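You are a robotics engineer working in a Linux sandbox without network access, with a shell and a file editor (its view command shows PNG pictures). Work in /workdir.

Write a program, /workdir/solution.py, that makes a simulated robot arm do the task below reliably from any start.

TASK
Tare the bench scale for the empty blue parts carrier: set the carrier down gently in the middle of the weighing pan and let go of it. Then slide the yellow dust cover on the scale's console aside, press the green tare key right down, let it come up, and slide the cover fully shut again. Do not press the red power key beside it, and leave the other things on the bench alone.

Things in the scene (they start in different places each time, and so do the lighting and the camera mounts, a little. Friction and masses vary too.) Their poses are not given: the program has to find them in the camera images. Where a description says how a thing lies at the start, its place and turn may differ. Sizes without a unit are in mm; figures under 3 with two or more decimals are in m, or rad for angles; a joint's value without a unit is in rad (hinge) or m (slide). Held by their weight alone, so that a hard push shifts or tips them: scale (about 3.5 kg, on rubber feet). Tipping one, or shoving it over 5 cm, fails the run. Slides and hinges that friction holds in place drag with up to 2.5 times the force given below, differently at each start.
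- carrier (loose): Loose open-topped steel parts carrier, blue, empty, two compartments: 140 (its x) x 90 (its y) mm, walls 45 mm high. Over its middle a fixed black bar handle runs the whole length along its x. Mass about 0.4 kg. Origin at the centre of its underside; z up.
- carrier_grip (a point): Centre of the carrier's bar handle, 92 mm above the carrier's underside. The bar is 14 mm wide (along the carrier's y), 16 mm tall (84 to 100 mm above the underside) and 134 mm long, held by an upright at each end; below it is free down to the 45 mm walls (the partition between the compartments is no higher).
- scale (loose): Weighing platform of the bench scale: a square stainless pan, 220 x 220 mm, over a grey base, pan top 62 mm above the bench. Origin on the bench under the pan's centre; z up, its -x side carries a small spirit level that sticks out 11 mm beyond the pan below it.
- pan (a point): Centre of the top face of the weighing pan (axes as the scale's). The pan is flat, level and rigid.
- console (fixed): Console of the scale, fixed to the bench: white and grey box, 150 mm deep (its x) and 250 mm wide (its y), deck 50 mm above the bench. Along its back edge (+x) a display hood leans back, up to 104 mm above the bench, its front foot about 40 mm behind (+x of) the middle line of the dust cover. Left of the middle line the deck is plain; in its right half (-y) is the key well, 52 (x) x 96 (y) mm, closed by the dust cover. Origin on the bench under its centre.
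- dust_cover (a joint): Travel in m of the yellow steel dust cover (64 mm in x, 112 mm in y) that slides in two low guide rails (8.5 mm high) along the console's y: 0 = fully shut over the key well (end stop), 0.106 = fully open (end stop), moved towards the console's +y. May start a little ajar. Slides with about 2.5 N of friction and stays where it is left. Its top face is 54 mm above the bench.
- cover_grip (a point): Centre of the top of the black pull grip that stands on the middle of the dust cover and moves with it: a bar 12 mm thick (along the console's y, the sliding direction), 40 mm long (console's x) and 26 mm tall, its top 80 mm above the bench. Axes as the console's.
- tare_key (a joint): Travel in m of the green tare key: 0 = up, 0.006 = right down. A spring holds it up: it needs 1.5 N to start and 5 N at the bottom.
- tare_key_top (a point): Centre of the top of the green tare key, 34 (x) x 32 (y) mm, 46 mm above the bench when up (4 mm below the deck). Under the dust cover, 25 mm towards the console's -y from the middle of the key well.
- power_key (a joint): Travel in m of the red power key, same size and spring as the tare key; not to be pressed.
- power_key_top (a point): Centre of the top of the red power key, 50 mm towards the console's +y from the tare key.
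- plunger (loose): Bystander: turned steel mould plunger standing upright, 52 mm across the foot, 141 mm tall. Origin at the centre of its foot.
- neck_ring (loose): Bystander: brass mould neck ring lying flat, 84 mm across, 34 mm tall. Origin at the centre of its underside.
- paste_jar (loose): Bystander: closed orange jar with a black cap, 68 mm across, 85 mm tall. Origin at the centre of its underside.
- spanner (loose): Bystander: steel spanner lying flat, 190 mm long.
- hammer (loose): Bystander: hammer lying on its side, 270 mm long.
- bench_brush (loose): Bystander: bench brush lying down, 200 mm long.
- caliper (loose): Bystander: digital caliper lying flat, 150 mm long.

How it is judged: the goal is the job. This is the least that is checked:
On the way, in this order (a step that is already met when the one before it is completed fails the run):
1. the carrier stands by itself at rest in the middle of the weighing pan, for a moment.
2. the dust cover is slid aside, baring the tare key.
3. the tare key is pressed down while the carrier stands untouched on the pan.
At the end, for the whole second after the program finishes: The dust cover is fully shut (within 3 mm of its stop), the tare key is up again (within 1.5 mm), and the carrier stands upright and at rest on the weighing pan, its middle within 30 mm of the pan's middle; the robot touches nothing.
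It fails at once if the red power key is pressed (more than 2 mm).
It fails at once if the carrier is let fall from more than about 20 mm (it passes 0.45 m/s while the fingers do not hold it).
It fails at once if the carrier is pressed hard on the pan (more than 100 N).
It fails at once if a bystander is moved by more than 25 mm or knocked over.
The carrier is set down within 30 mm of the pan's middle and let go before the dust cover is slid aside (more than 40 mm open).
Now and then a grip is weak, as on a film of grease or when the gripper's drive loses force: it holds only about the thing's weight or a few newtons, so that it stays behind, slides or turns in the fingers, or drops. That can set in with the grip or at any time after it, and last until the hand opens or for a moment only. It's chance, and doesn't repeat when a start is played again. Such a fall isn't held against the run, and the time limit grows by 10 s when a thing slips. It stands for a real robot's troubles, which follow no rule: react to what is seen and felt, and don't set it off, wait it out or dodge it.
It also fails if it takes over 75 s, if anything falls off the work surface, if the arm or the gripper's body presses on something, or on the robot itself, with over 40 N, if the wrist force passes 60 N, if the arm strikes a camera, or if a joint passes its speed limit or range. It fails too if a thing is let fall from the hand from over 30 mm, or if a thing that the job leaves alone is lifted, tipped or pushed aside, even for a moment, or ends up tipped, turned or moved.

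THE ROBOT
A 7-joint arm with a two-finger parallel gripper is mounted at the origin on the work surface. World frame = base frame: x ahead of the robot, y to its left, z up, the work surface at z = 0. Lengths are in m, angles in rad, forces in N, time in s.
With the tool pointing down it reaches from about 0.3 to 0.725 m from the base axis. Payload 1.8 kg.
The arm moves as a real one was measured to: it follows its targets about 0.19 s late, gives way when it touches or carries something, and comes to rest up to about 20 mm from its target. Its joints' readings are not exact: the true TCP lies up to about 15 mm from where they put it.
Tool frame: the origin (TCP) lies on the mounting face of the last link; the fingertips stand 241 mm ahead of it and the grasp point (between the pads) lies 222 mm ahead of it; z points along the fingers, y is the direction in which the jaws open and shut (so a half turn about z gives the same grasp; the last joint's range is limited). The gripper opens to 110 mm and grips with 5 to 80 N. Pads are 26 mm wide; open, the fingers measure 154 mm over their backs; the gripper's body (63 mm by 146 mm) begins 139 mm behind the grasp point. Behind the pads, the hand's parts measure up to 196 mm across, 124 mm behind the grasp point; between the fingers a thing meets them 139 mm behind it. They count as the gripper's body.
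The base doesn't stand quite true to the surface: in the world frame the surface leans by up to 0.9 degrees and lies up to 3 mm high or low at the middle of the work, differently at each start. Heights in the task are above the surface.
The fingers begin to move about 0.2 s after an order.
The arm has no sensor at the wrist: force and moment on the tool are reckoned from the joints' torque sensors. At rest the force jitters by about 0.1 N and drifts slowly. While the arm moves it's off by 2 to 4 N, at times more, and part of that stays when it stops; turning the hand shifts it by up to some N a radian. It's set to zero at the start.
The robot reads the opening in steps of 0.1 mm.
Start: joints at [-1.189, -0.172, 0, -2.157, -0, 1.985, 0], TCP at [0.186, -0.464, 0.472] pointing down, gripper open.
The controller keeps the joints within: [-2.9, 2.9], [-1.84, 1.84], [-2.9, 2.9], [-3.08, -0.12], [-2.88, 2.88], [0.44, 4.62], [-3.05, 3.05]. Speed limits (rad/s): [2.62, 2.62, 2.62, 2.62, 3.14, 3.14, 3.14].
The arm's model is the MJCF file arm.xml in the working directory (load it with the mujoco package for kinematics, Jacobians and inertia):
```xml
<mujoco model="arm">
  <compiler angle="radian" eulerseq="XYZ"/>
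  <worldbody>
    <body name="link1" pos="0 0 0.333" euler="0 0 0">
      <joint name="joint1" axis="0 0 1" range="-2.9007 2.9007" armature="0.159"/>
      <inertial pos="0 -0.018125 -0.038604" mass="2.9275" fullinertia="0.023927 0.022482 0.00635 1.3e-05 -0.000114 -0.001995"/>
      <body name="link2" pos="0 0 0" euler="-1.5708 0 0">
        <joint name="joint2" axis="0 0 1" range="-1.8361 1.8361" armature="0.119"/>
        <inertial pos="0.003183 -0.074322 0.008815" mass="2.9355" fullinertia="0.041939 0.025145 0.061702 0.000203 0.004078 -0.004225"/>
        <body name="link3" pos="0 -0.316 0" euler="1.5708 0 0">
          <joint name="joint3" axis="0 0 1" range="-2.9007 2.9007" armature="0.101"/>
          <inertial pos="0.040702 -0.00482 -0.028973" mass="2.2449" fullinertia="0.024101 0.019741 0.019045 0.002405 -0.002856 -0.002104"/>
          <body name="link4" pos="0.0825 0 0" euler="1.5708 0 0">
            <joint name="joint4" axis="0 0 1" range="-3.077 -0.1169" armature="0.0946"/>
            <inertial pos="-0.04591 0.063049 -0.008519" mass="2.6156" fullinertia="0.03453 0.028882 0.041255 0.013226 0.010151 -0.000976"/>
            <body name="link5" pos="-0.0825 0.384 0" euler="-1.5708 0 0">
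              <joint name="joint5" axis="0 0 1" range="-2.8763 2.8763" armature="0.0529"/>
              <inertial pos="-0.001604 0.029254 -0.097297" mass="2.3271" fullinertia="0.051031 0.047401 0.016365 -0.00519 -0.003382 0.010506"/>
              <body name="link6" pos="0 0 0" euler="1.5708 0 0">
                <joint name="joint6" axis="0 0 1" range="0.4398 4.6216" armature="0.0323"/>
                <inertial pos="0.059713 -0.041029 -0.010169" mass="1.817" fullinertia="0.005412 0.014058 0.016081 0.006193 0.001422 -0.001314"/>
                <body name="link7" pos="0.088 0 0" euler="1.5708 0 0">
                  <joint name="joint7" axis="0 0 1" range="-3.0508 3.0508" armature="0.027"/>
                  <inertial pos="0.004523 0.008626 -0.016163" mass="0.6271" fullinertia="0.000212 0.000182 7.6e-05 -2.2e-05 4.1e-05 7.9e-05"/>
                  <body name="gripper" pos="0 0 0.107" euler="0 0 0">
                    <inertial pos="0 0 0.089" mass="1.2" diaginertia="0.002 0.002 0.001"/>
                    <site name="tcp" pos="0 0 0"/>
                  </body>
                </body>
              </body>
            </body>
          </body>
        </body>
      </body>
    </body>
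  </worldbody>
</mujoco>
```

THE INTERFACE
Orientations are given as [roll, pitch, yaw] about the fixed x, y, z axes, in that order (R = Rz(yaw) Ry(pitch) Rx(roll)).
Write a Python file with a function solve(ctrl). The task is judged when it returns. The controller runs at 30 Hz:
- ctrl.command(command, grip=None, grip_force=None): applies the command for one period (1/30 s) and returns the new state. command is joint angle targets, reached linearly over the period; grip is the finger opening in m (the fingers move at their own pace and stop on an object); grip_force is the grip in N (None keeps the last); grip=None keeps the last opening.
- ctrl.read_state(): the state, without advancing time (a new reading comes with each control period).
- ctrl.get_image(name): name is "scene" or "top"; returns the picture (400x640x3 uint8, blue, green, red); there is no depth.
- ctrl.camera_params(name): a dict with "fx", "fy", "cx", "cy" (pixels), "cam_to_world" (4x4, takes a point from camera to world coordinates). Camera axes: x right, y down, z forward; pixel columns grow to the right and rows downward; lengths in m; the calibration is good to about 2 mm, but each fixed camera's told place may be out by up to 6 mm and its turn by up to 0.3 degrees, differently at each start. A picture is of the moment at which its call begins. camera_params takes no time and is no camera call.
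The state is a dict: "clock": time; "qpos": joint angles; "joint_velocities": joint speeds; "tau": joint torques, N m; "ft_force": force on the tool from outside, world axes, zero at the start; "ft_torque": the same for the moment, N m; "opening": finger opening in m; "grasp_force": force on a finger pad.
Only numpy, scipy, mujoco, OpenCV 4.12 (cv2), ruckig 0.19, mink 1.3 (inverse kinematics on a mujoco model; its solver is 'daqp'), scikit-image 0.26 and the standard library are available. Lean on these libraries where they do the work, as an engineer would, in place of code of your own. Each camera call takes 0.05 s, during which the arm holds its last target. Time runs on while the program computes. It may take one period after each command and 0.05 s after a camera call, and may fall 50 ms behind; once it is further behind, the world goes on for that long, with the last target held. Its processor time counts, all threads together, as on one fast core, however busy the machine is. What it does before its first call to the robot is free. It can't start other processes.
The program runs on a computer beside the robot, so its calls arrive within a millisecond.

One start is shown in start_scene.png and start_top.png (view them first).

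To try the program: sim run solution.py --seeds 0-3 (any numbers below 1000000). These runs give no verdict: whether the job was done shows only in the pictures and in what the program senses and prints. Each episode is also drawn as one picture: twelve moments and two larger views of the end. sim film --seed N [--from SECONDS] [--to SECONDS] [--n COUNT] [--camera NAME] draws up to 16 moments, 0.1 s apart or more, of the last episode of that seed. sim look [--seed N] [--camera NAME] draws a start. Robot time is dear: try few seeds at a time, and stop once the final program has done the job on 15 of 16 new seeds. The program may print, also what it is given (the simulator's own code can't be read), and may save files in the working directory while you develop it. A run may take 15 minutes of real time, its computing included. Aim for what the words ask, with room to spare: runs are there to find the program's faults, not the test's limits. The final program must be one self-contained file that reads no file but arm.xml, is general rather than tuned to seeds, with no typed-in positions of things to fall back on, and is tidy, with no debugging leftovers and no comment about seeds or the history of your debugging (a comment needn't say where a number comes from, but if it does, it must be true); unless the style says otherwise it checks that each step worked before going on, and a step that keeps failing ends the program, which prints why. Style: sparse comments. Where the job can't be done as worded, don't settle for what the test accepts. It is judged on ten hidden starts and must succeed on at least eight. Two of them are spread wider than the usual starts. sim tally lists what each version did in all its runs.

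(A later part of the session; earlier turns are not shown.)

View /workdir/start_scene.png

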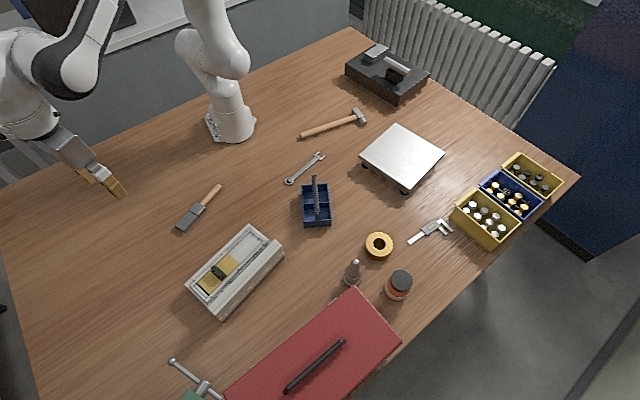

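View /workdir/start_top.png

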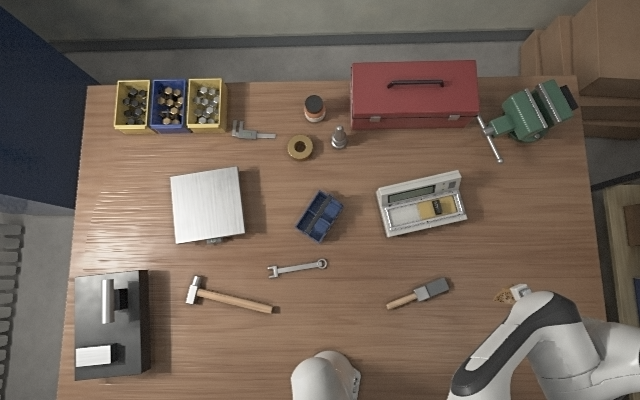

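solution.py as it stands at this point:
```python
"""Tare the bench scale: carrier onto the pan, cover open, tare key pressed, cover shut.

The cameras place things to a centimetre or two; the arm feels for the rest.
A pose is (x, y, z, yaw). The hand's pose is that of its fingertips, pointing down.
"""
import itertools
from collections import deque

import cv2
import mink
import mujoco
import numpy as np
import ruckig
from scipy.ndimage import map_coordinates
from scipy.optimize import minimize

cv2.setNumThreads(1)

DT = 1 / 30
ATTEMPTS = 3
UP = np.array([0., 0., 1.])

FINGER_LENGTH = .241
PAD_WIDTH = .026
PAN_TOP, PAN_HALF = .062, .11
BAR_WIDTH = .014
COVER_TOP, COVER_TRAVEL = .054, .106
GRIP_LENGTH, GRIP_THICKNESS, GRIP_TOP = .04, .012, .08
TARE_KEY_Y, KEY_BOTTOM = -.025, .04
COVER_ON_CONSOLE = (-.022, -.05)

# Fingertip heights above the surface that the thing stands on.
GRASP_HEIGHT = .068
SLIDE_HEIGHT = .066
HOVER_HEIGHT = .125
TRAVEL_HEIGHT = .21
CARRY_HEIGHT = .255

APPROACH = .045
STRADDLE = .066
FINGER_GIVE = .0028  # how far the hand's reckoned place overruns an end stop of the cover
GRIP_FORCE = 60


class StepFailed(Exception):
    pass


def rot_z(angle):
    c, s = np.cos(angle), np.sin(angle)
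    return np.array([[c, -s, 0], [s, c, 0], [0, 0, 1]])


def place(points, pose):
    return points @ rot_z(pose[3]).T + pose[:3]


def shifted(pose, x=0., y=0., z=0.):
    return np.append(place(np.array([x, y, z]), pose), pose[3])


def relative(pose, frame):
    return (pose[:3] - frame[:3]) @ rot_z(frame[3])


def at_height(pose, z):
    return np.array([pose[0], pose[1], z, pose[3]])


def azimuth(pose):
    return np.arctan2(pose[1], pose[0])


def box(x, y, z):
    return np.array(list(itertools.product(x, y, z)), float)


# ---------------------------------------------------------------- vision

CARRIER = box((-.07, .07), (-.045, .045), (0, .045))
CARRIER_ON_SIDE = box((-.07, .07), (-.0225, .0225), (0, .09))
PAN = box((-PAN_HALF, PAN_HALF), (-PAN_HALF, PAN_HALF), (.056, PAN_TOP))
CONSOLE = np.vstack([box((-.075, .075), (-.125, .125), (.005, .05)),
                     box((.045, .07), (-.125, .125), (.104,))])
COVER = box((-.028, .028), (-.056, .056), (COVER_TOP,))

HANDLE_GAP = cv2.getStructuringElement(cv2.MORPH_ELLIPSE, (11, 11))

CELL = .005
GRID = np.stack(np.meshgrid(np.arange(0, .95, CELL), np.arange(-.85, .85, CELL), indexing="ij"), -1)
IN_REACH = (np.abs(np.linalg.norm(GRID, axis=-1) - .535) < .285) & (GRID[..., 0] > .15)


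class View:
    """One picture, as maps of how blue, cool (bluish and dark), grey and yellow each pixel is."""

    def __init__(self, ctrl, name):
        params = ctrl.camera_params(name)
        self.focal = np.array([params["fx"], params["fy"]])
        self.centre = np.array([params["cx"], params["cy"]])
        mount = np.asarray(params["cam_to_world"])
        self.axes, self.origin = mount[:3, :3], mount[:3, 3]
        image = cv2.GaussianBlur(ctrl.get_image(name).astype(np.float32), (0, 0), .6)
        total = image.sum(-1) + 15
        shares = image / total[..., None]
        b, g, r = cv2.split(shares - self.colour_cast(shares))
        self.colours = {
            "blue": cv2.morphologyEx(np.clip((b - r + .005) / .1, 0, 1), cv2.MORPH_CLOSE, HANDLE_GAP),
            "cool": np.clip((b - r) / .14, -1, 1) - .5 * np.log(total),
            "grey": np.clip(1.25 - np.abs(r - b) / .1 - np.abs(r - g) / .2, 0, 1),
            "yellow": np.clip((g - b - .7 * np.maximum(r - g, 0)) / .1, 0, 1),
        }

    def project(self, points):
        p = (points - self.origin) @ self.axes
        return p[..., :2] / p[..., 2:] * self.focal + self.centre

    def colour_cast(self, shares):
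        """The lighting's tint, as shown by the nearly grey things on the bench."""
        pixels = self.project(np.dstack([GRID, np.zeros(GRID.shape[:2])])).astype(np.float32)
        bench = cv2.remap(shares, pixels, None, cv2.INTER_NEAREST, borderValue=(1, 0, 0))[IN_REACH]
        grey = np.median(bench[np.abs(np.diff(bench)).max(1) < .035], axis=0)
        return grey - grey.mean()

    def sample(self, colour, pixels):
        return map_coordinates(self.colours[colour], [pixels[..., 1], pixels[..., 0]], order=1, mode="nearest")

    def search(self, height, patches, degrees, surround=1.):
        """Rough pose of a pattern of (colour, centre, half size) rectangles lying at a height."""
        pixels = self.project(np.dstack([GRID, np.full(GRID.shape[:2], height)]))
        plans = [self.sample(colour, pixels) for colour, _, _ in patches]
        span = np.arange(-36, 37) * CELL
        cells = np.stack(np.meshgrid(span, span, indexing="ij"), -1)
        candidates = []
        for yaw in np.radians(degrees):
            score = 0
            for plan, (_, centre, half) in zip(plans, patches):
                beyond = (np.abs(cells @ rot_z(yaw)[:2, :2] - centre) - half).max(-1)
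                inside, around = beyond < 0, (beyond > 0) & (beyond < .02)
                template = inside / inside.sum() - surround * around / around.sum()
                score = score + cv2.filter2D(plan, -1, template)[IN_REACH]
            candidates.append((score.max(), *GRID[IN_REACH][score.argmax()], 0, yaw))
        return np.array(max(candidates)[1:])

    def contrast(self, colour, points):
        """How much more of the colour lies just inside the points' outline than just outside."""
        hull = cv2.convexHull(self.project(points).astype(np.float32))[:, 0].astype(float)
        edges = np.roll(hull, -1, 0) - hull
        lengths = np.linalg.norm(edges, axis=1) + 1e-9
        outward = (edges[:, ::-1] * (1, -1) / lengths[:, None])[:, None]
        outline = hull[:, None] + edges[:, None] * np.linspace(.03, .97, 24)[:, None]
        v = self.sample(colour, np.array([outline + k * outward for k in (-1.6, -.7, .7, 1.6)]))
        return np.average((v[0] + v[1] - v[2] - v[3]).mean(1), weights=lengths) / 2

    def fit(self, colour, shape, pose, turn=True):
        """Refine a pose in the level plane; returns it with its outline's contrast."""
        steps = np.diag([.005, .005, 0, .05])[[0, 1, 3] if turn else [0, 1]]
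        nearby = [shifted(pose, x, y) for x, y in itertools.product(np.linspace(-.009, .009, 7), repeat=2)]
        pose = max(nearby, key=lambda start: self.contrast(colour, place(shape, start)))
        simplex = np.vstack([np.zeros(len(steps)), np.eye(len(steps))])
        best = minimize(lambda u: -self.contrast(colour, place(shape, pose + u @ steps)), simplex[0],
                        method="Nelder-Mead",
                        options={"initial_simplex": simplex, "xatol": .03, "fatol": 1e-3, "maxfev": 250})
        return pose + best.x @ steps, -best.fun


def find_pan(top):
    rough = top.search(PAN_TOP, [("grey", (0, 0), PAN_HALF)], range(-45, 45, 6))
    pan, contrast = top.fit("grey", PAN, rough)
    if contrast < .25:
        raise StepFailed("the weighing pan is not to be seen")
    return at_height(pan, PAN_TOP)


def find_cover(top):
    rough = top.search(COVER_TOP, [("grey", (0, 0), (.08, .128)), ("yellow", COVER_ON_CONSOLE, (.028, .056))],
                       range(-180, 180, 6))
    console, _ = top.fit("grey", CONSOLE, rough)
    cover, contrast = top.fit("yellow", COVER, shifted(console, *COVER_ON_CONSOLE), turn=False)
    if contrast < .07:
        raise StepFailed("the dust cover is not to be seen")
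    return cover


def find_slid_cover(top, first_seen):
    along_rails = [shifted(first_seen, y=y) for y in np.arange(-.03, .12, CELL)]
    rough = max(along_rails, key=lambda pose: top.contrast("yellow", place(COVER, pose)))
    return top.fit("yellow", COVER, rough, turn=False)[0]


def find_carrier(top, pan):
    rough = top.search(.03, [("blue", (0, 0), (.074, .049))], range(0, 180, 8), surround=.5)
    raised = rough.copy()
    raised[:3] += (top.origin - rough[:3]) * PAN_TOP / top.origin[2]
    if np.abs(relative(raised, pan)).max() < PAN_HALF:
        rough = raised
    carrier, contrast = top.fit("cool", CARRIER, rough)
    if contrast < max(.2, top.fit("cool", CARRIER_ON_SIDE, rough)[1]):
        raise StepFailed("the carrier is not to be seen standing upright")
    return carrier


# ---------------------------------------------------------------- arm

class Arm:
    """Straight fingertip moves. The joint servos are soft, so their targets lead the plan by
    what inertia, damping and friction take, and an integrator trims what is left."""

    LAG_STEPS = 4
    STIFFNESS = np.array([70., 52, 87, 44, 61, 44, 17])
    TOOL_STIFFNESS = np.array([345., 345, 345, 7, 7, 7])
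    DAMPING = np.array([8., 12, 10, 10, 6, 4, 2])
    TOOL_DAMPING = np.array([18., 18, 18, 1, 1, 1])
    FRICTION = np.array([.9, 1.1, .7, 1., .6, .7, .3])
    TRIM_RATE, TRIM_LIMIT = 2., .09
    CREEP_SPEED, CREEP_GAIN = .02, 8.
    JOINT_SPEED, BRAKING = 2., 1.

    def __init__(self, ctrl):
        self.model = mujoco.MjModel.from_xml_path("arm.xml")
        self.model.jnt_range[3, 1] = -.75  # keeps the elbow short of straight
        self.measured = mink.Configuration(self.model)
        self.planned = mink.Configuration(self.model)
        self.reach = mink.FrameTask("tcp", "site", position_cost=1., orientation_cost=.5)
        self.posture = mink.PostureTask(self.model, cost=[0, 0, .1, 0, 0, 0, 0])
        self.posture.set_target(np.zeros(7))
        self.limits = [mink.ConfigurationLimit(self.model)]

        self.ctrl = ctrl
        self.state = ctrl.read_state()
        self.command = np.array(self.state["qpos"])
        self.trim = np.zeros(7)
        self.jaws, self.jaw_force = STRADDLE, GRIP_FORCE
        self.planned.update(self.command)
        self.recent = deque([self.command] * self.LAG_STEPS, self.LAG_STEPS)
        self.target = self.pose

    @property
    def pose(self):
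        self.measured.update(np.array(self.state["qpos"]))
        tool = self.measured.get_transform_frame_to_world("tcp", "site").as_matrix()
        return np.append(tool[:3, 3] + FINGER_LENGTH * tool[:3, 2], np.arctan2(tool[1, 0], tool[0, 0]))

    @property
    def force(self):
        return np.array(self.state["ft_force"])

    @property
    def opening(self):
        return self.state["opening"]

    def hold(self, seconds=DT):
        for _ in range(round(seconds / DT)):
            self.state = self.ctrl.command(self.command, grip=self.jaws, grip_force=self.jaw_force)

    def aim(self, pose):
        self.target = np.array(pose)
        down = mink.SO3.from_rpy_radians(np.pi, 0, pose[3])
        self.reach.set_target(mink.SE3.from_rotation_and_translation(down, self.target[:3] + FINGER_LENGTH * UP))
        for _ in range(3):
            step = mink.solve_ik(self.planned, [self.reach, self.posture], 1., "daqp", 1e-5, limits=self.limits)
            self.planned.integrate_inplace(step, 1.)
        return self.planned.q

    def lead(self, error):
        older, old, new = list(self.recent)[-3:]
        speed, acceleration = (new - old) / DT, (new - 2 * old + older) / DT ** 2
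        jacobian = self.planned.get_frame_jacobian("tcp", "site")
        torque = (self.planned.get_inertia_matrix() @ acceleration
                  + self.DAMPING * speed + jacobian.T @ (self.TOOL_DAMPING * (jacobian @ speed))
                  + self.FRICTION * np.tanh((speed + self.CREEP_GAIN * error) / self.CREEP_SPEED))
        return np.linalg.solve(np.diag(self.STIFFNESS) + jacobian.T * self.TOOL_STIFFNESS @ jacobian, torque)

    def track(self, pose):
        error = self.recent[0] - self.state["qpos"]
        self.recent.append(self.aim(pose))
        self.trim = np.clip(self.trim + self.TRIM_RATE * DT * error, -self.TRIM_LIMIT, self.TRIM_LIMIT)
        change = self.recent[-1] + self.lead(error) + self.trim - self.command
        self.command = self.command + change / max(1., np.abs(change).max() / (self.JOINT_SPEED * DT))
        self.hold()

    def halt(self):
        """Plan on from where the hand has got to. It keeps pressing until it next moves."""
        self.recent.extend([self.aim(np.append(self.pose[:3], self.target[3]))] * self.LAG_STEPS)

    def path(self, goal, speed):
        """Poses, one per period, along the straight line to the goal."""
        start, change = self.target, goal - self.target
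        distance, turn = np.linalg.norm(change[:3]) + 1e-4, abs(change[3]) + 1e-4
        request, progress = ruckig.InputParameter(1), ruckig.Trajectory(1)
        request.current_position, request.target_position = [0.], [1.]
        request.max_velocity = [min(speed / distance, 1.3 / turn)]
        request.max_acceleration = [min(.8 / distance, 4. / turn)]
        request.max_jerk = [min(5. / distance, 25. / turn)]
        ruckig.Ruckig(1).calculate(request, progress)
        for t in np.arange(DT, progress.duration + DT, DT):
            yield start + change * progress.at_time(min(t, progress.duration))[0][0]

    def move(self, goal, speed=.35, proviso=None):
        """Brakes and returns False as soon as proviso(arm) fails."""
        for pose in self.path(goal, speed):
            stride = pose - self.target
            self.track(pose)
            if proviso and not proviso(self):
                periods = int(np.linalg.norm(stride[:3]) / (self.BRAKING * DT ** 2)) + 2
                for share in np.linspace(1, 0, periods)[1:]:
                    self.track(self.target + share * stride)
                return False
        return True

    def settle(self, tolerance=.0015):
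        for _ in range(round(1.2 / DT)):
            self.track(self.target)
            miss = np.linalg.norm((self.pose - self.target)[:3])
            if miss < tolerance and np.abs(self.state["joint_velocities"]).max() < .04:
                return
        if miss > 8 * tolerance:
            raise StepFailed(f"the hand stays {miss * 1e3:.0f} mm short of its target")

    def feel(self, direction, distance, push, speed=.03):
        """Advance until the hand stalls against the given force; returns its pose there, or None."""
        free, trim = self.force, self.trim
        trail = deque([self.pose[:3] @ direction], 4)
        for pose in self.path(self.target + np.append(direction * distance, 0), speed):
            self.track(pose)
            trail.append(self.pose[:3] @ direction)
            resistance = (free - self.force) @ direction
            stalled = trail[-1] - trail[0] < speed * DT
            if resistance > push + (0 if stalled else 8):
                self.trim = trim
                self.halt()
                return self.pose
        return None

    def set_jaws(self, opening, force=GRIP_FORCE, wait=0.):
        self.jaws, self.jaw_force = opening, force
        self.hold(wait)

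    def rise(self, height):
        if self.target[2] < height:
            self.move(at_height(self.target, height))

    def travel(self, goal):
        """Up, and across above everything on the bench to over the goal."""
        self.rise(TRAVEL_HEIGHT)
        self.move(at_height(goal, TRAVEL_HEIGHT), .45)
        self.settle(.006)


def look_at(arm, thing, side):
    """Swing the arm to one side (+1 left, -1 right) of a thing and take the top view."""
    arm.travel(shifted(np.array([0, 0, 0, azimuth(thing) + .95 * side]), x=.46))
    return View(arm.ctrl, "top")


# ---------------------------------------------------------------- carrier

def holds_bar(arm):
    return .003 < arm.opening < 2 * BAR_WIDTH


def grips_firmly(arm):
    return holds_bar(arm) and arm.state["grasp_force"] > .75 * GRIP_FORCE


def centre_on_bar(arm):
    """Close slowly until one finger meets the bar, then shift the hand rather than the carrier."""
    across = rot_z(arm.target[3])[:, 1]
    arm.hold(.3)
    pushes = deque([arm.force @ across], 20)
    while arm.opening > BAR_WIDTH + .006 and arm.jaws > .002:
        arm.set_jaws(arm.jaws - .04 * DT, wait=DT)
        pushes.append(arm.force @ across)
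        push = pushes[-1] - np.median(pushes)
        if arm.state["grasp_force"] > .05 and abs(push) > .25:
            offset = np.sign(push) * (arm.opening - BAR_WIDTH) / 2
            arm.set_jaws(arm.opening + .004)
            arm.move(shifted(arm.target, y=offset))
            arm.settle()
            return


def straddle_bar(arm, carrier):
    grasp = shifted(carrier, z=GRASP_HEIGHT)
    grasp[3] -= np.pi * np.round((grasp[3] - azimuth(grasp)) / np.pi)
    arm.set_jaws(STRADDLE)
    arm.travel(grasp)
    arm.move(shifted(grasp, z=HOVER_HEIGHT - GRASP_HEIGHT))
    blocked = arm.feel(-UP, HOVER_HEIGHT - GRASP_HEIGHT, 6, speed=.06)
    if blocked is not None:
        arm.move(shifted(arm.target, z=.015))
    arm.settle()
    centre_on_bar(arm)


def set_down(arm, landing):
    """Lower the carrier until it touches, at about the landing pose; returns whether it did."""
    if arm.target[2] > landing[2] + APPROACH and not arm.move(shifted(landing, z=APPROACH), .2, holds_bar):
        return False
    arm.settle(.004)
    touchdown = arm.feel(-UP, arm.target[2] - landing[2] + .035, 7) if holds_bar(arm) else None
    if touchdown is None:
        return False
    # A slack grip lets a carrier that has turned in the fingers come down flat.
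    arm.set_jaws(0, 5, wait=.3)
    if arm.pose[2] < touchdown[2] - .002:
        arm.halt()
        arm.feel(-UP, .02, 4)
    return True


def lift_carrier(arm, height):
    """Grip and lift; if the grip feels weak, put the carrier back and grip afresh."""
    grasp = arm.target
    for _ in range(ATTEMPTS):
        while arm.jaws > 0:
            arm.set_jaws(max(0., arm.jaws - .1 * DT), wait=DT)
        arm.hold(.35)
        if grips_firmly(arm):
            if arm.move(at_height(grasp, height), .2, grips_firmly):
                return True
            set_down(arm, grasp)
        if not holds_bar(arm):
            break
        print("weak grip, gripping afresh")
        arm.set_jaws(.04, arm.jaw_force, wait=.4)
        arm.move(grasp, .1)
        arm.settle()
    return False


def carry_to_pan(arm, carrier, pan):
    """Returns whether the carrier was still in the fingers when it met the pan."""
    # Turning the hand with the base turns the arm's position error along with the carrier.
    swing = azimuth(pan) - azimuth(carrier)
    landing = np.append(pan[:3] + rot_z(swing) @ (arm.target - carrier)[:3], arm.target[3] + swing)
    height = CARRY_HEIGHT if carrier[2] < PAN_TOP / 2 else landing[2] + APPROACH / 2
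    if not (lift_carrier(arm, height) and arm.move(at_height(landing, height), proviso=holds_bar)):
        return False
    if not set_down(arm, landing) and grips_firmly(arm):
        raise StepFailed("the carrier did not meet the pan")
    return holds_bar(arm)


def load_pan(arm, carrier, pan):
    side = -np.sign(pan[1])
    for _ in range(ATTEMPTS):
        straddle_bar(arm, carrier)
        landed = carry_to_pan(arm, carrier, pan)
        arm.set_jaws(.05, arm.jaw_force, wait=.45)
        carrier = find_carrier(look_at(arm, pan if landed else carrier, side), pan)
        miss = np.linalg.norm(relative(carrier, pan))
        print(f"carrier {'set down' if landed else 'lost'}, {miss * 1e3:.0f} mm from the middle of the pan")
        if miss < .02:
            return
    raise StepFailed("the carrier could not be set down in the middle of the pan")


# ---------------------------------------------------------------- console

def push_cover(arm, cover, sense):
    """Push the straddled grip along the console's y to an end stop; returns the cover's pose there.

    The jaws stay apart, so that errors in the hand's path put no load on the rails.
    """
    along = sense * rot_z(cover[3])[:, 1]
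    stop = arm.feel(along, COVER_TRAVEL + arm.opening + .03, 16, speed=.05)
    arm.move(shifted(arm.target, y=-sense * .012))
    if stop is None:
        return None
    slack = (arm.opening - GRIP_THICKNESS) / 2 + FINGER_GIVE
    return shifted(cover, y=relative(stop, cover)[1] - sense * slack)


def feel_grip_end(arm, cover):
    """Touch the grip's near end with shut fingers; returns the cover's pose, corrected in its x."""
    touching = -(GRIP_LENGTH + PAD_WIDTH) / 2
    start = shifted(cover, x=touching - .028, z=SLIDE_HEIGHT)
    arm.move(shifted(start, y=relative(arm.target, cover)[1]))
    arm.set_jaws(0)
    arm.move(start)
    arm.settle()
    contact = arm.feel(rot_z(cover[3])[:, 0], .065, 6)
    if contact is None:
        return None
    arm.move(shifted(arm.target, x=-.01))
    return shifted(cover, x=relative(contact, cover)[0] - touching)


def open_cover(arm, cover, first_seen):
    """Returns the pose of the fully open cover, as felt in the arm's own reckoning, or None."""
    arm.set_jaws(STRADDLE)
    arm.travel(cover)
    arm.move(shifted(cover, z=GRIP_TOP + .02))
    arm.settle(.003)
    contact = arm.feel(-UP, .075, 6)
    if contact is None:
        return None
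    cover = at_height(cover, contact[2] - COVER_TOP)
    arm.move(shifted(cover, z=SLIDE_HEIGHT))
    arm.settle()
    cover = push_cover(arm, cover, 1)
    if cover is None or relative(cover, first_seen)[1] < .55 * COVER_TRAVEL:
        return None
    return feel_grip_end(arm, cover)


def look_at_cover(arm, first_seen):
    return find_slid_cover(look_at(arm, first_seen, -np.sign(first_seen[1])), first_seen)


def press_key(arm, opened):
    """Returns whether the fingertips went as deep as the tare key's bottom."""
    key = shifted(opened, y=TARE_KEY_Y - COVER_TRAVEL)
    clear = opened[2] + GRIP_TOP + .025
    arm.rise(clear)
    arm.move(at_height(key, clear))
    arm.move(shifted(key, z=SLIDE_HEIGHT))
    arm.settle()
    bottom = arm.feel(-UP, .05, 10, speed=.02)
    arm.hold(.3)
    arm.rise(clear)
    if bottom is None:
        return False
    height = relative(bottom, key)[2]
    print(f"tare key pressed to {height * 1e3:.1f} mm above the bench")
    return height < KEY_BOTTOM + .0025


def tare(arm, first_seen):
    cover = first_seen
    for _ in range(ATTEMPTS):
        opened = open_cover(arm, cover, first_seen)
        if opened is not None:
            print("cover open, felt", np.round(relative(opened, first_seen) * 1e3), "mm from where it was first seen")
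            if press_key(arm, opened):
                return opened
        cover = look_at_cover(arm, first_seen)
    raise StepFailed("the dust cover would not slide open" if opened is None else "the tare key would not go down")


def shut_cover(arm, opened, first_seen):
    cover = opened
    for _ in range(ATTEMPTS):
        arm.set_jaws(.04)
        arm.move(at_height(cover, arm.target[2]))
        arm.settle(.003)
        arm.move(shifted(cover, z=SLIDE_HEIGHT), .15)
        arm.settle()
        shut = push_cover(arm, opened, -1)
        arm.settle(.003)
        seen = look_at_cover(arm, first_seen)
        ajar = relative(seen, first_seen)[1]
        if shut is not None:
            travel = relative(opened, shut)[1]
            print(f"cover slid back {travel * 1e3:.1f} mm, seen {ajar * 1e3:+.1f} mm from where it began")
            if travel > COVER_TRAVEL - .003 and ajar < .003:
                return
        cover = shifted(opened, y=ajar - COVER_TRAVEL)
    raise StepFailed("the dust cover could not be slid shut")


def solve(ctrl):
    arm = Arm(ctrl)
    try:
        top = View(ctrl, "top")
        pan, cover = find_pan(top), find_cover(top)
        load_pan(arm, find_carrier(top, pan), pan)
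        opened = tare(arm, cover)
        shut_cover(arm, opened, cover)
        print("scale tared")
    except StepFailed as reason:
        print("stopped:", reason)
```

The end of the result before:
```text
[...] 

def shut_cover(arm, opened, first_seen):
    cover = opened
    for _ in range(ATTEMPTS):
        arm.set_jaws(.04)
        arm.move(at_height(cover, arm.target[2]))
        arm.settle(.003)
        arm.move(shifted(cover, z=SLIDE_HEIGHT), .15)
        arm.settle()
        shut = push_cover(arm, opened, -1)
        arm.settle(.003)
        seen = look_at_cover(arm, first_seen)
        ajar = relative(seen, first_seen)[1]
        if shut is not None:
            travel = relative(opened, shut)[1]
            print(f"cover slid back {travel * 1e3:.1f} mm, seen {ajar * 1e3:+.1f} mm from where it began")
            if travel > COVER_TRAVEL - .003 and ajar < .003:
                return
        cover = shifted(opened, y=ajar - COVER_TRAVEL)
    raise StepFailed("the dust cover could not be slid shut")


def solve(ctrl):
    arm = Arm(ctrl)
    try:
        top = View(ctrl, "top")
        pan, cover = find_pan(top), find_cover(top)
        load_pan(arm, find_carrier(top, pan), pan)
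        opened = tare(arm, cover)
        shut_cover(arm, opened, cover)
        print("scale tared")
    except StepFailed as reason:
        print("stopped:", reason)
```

```bash
cd /workdir; python - <<'E'
s=open('solution.py').read()
for a,b in [('self.model.jnt_range[3, 1] = -.75  # keeps the elbow short of straight','self.model.jnt_range[3] = -3.03, -.75  # keeps the elbow off its stop and short of straight'),('[:, 0], .065, 6)','[:, 0], .075, 6)')]:
    assert a in s; s=s.replace(a,b)
open('solution.py','w').write(s)
E
sim run solution.py --seeds 500-507 | tee dev/final1.log
```

```text
seed 500: ran (45.39 s, 0.94 s of it while the program computed)
  peaks (forces smoothed over 0.04 s; joint_speed as a share of its limit): {'wrist_N': 18.24, 'joint_speed': 0.45}
  printed:
    carrier set down, 4 mm from the middle of the pan
    cover open, felt [-1. 99.  9.] mm from where it was first seen
    tare key pressed to 39.3 mm above the bench
    cover slid back 105.4 mm, seen -2.7 mm from where it began
    scale tared
seed 501: ran (44.28 s, 0.93 s of it while the program computed)
  peaks (forces smoothed over 0.04 s; joint_speed as a share of its limit): {'wrist_N': 16.85, 'joint_speed': 0.43}
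  printed:
    carrier set down, 4 mm from the middle of the pan
    cover open, felt [21. 97.  1.] mm from where it was first seen
    tare key pressed to 40.1 mm above the bench
    cover slid back 107.2 mm, seen -3.1 mm from where it began
    scale tared
seed 502: ran (47.2 s, 0.95 s of it while the program computed)
  peaks (forces smoothed over 0.04 s; joint_speed as a share of its limit): {'wrist_N': 19.18, 'joint_speed': 0.51}
  printed:
    carrier set down, 4 mm from the middle of the pan
    cover open, felt [-1. 88. -0.] mm from where it was first seen
    tare key pressed to 39.8 mm above the bench
    cover slid back 106.0 mm, seen -1.5 mm from where it began
    scale tared
seed 503: ran (43.83 s, 0.94 s of it while the program computed)
  peaks (forces smoothed over 0.04 s; joint_speed as a share of its limit): {'wrist_N': 18.29, 'joint_speed': 0.38}
  printed:
    carrier set down, 5 mm from the middle of the pan
    cover open, felt [10. 84.  4.] mm from where it was first seen
    tare key pressed to 39.9 mm above the bench
    cover slid back 106.2 mm, seen -8.6 mm from where it began
    scale tared
seed 504: ran (46.8 s, 0.88 s of it while the program computed)
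  peaks (forces smoothed over 0.04 s; joint_speed as a share of its limit): {'wrist_N': 19.78, 'joint_speed': 0.51}
  printed:
    carrier set down, 6 mm from the middle of the pan
    cover open, felt [-2. 92.  8.] mm from where it was first seen
    tare key pressed to 39.5 mm above the bench
    cover slid back 105.4 mm, seen -1.8 mm from where it began
    scale tared
seed 505: ran (52.93 s, 0.85 s of it while the program computed)
  peaks (forces smoothed over 0.04 s; joint_speed as a share of its limit): {'wrist_N': 18.33, 'joint_speed': 0.52}
  printed:
    weak grip, gripping afresh
    carrier set down, 3 mm from the middle of the pan
    cover open, felt [ 4. 80.  9.] mm from where it was first seen
    tare key pressed to 39.5 mm above the bench
    cover slid back 107.0 mm, seen -9.5 mm from where it began
    scale tared
seed 506: ran (45.58 s, 0.87 s of it while the program computed)
  peaks (forces smoothed over 0.04 s; joint_speed as a share of its limit): {'wrist_N': 16.96, 'joint_speed': 0.46}
  printed:
    carrier set down, 8 mm from the middle of the pan
    cover open, felt [ 12. 104.   4.] mm from where it was first seen
    tare key pressed to 40.1 mm above the bench
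    cover slid back 105.5 mm, seen -0.6 mm from where it began
    scale tared
seed 507: ran (44.21 s, 0.86 s of it while the program computed)
  peaks (forces smoothed over 0.04 s; joint_speed as a share of its limit): {'wrist_N': 17.88, 'joint_speed': 0.57}
  printed:
    carrier set down, 2 mm from the middle of the pan
    cover open, felt [13. 96.  2.] mm from where it was first seen
    tare key pressed to 40.1 mm above the bench
    cover slid back 104.9 mm, seen -6.6 mm from where it began
    scale tared
seed 500 drawn, picture: /workdir/pics/film_55_500.png
seed 501 drawn, picture: /workdir/pics/film_55_501.png
seed 502 drawn, picture: /workdir/pics/film_55_502.png
seed 503 drawn, picture: /workdir/pics/film_55_503.png
seed 504 drawn, picture: /workdir/pics/film_55_504.png
seed 505 drawn, picture: /workdir/pics/film_55_505.png
seed 506 drawn, picture: /workdir/pics/film_55_506.png
seed 507 drawn, picture: /workdir/pics/film_55_507.png
8 run
```

```bash
cd /workdir; sim run solution.py --seeds 508-515 | tee dev/final2.log; sim tally; sim film --seed 501 --from 0 --to 44 --n 2 --camera top; sim film --seed 501 --from 23 --to 40 --n 12
```

```text
seed 508: ran (46.07 s, 0.88 s of it while the program computed)
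  peaks (forces smoothed over 0.04 s; joint_speed as a share of its limit): {'wrist_N': 19.77, 'joint_speed': 0.39}
  printed:
    carrier set down, 9 mm from the middle of the pan
    cover open, felt [12. 80.  1.] mm from where it was first seen
    tare key pressed to 39.8 mm above the bench
    cover slid back 106.5 mm, seen -8.9 mm from where it began
    scale tared
seed 509: ran (44.46 s, 0.91 s of it while the program computed)
  peaks (forces smoothed over 0.04 s; joint_speed as a share of its limit): {'wrist_N': 19.82, 'joint_speed': 0.39}
  printed:
    carrier set down, 8 mm from the middle of the pan
    cover open, felt [11. 81.  3.] mm from where it was first seen
    tare key pressed to 39.6 mm above the bench
    cover slid back 106.4 mm, seen -9.3 mm from where it began
    scale tared
seed 510: ran (44.34 s, 0.89 s of it while the program computed)
  peaks (forces smoothed over 0.04 s; joint_speed as a share of its limit): {'wrist_N': 15.93, 'joint_speed': 0.46}
  printed:
    carrier set down, 3 mm from the middle of the pan
    cover open, felt [16. 86.  3.] mm from where it was first seen
    tare key pressed to 40.3 mm above the bench
    cover slid back 106.7 mm, seen -7.5 mm from where it began
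    scale tared
seed 511: ran (44.41 s, 0.89 s of it while the program computed)
  peaks (forces smoothed over 0.04 s; joint_speed as a share of its limit): {'wrist_N': 18.43, 'joint_speed': 0.53}
  printed:
    carrier set down, 9 mm from the middle of the pan
    cover open, felt [ 10. 107.   9.] mm from where it was first seen
    tare key pressed to 39.4 mm above the bench
    cover slid back 104.4 mm, seen -7.8 mm from where it began
    scale tared
seed 512: ran (45.8 s, 0.88 s of it while the program computed)
  peaks (forces smoothed over 0.04 s; joint_speed as a share of its limit): {'wrist_N': 16.62, 'joint_speed': 0.45}
  printed:
    carrier set down, 5 mm from the middle of the pan
    cover open, felt [ 12. 101.   4.] mm from where it was first seen
    tare key pressed to 40.1 mm above the bench
    cover slid back 105.9 mm, seen -7.2 mm from where it began
    scale tared
seed 513: ran (45.86 s, 0.88 s of it while the program computed)
  peaks (forces smoothed over 0.04 s; joint_speed as a share of its limit): {'wrist_N': 18.26, 'joint_speed': 0.51}
  printed:
    carrier set down, 3 mm from the middle of the pan
    cover open, felt [ 2. 83.  6.] mm from where it was first seen
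    tare key pressed to 39.5 mm above the bench
    cover slid back 106.5 mm, seen -10.9 mm from where it began
    scale tared
seed 514: ran (45.66 s, 0.94 s of it while the program computed)
  peaks (forces smoothed over 0.04 s; joint_speed as a share of its limit): {'wrist_N': 17.22, 'joint_speed': 0.48}
  printed:
    carrier set down, 16 mm from the middle of the pan
    cover open, felt [  6. 110.   2.] mm from where it was first seen
    tare key pressed to 40.4 mm above the bench
    cover slid back 104.4 mm, seen -2.0 mm from where it began
    scale tared
seed 515: ran (44.17 s, 0.88 s of it while the program computed)
  peaks (forces smoothed over 0.04 s; joint_speed as a share of its limit): {'wrist_N': 19.36, 'joint_speed': 0.39}
  printed:
    carrier set down, 2 mm from the middle of the pan
    cover open, felt [-5. 95. -1.] mm from where it was first seen
    tare key pressed to 39.8 mm above the bench
    cover slid back 106.2 mm, seen -0.8 mm from where it began
    scale tared
seed 508 drawn, picture: /workdir/pics/film_63_508.png
seed 509 drawn, picture: /workdir/pics/film_63_509.png
seed 510 drawn, picture: /workdir/pics/film_63_510.png
seed 511 drawn, picture: /workdir/pics/film_63_511.png
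seed 512 drawn, picture: /workdir/pics/film_63_512.png
seed 513 drawn, picture: /workdir/pics/film_63_513.png
seed 514 drawn, picture: /workdir/pics/film_63_514.png
seed 515 drawn, picture: /workdir/pics/film_63_515.png
8 run
version 1, dev/cap.py: 24 runs, on seeds 0-23; peak wrist force 0 N, highest fall 0 mm, largest shift of a thing to be left alone 0 mm
version 2, dev/e1.py: 1 runs, on seeds 6; peak wrist force 15 N, highest fall 0 mm, largest shift of a thing to be left alone 0 mm
version 3, dev/logged.py: 1 runs, on seeds 6; peak wrist force 8 N, highest fall 0 mm, largest shift of a thing to be left alone 0 mm
version 4, dev/logged.py: 1 runs, on seeds 14; peak wrist force 16 N, highest fall 0 mm, largest shift of a thing to be left alone 0 mm
version 5, dev/logged.py: 4 runs, on seeds 0-2,12; peak wrist force 27 N, highest fall 0 mm, largest shift of a thing to be left alone 0 mm
version 6, dev/logged.py: 4 runs, on seeds 16-19; peak wrist force 20 N, highest fall 0 mm, largest shift of a thing to be left alone 0 mm
version 7, dev/logged.py: 4 runs, on seeds 100-103; peak wrist force 18 N, highest fall 0 mm, largest shift of a thing to be left alone 0 mm
version 8, dev/logged.py: 6 runs, on seeds 104-109; peak wrist force 19 N, highest fall 0 mm, largest shift of a thing to be left alone 0 mm
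version 9, dev/faulty.py: 1 runs, on seeds 3; peak wrist force 17 N, highest fall 124 mm, largest shift of a thing to be left alone 0 mm
version 10, dev/faulty.py: 1 runs, on seeds 4; peak wrist force 18 N, highest fall 89 mm, largest shift of a thing to be left alone 0 mm
version 11, solution.py as it stands: 16 runs, on seeds 500-515; peak wrist force 20 N, highest fall 0 mm, largest shift of a thing to be left alone 0 mm
picture: /workdir/pics/part_2_501.png
picture: /workdir/pics/part_3_501.png
```

```bash
cd /workdir; python - <<'E'
import cv2,numpy as np,glob
o=[]
for s in range(500,516):
    im=cv2.imread(glob.glob(f'pics/film_*_{s}.png')[0])[770:1080,720:1150].copy();o.append(cv2.putText(im,str(s),(5,25),0,.8,(0,255,0),2))
cv2.imwrite('pics/end.png',np.vstack([np.hstack(o[i:i+4]) for i in range(0,16,4)]))
E
```

View /workdir/pics/end.png

View /workdir/pics/part_3_501.png

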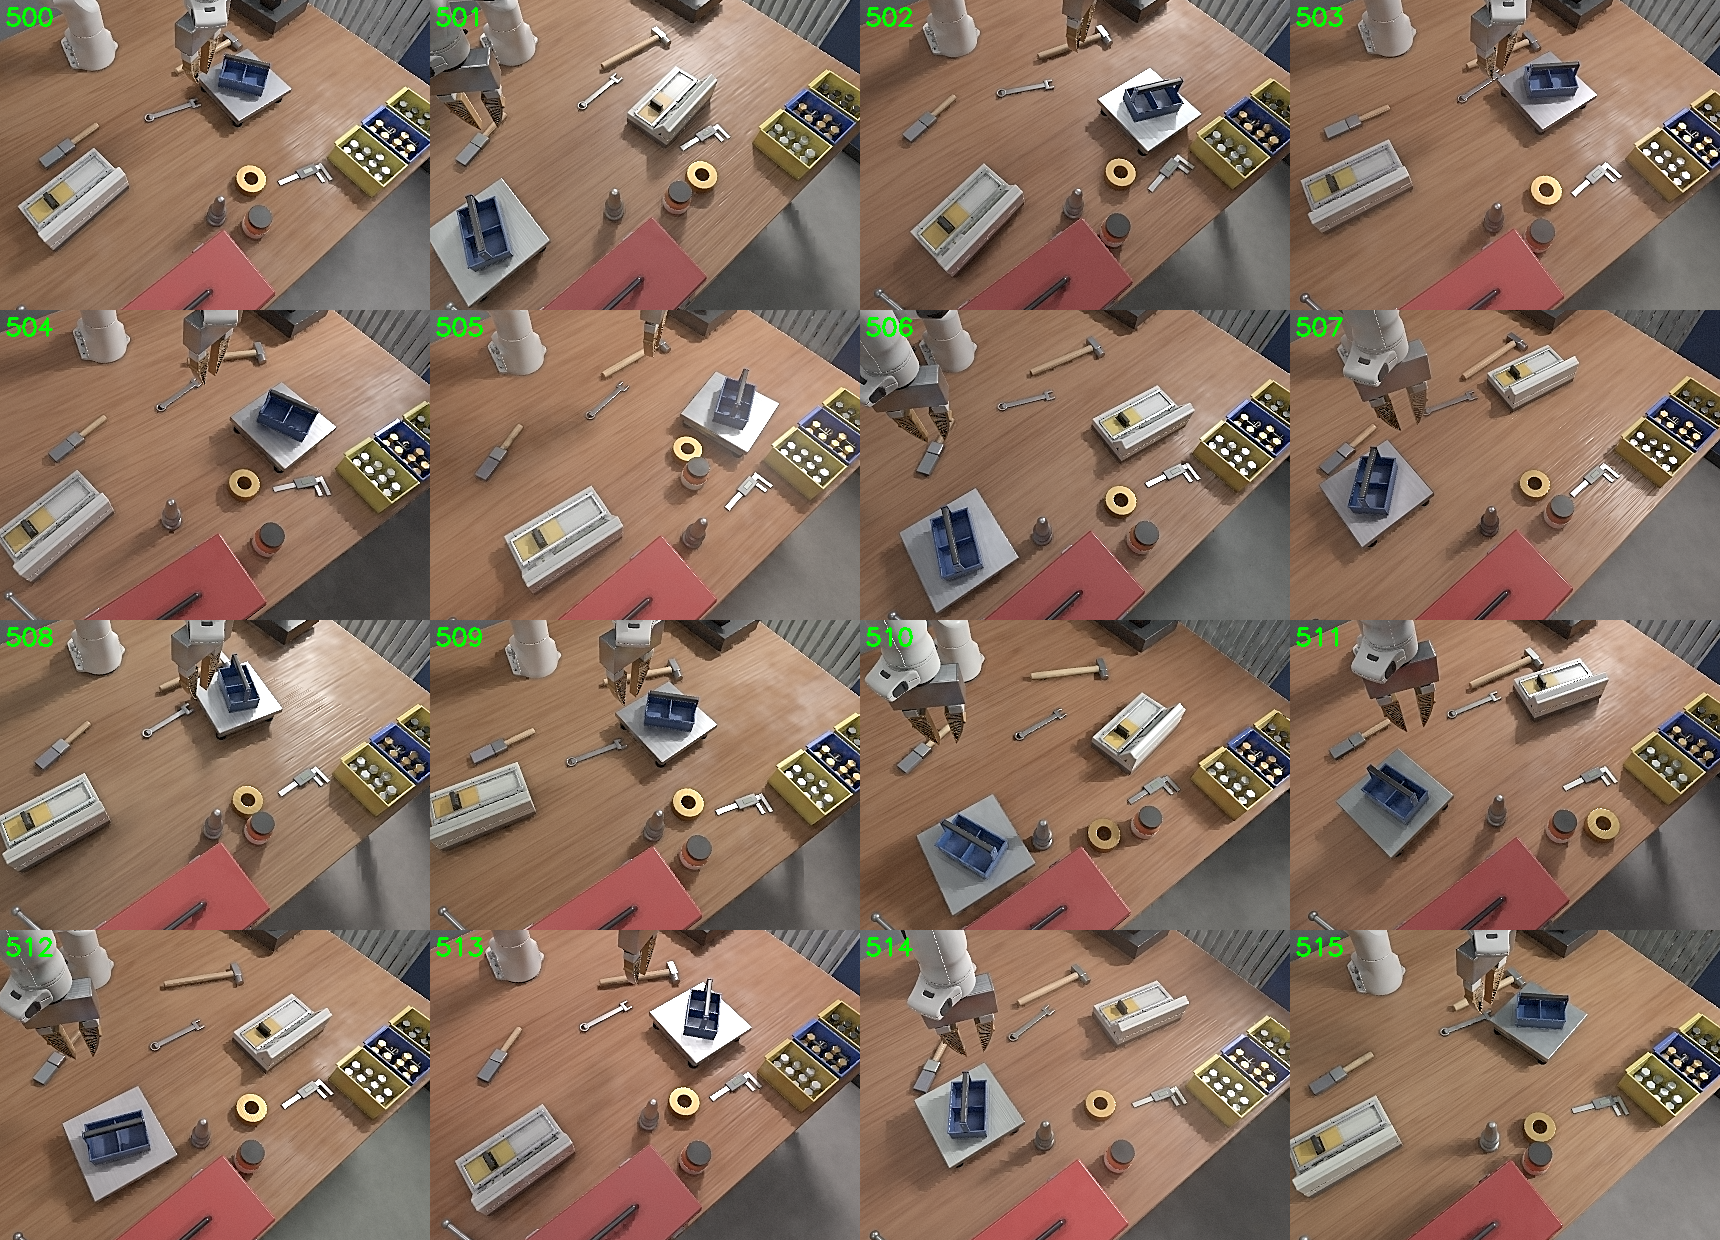

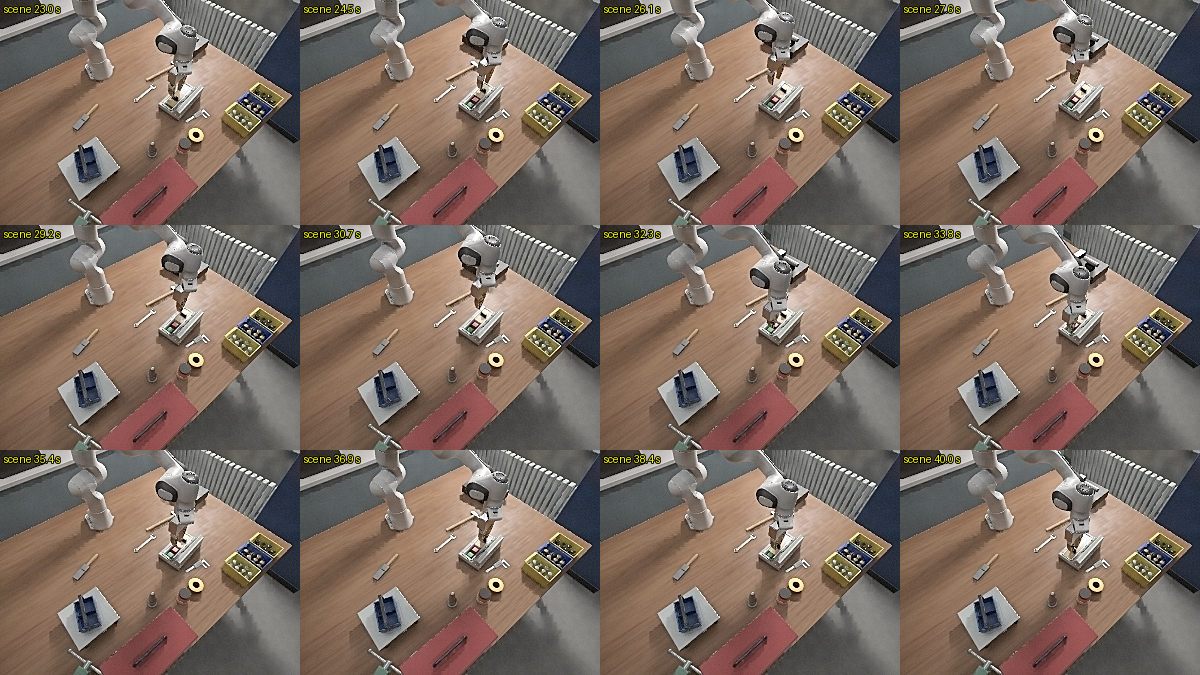

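```bash
cd /workdir; f=$(sim film --seed 503 --from 28 --to 34 --n 12 | awk '{print $2}'); python - $f <<'E'
import cv2,sys,numpy as np
im=cv2.imread(sys.argv[1]);t=[cv2.resize(im[r*225+95:r*225+175,c*300+45:c*300+145],None,fx=4,fy=4,interpolation=cv2.INTER_CUBIC) for r in range(3) for c in range(4)]
cv2.imwrite('pics/key.png',np.vstack([np.hstack(t[i:i+4]) for i in(0,4,8)]))
E
```

View /workdir/pics/key.png

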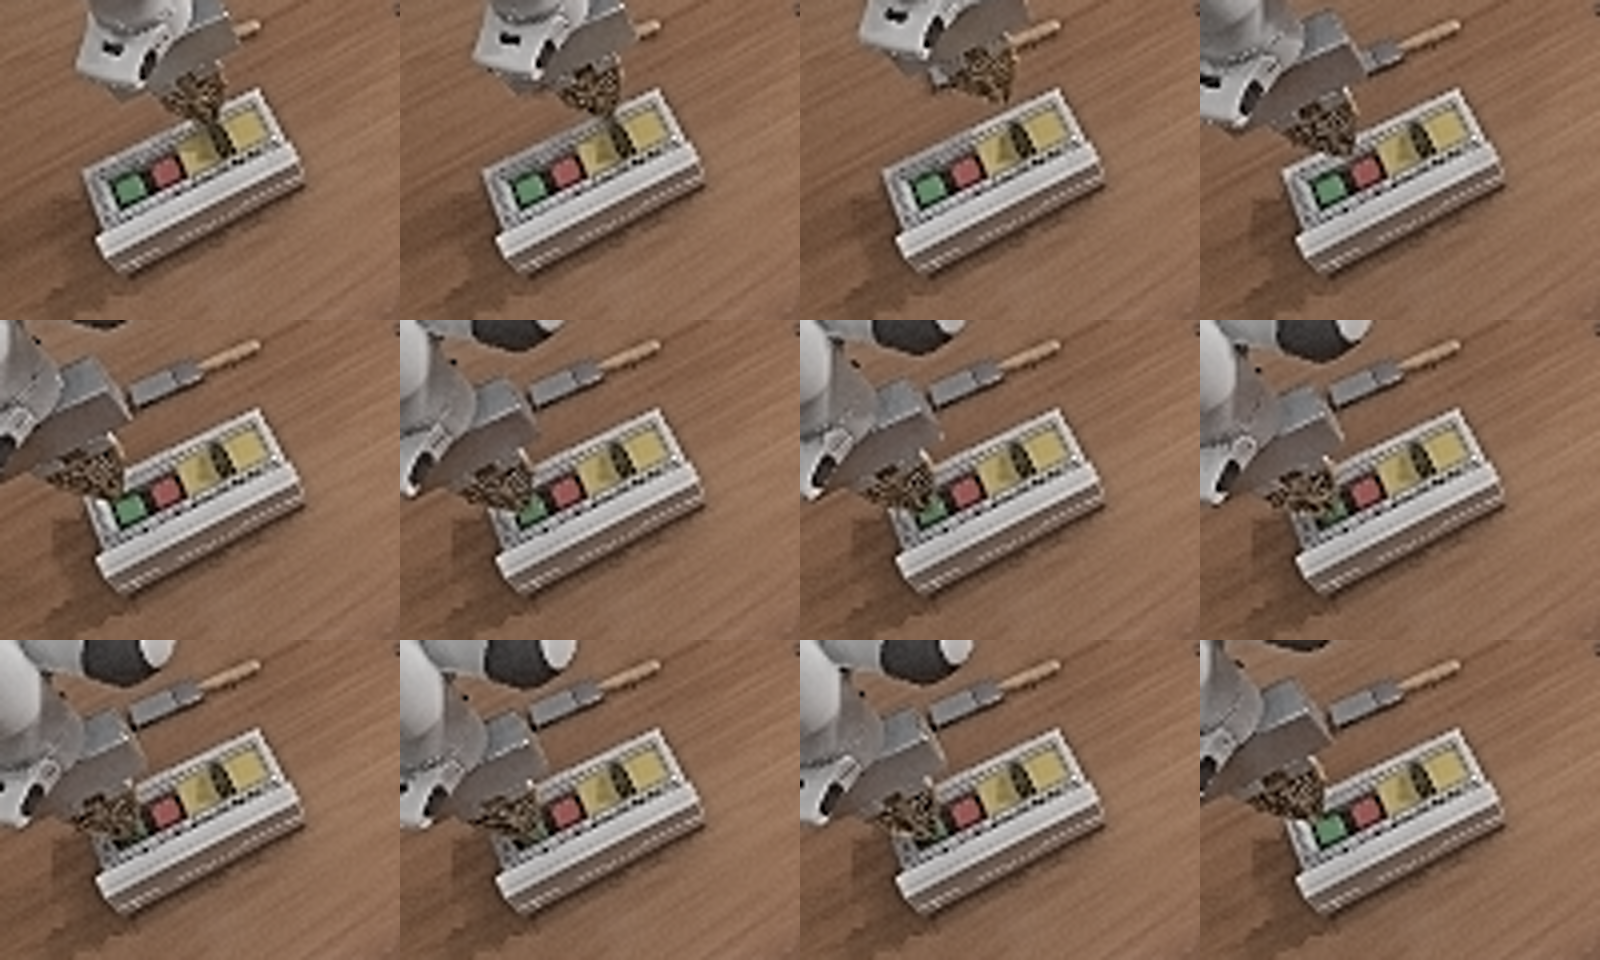

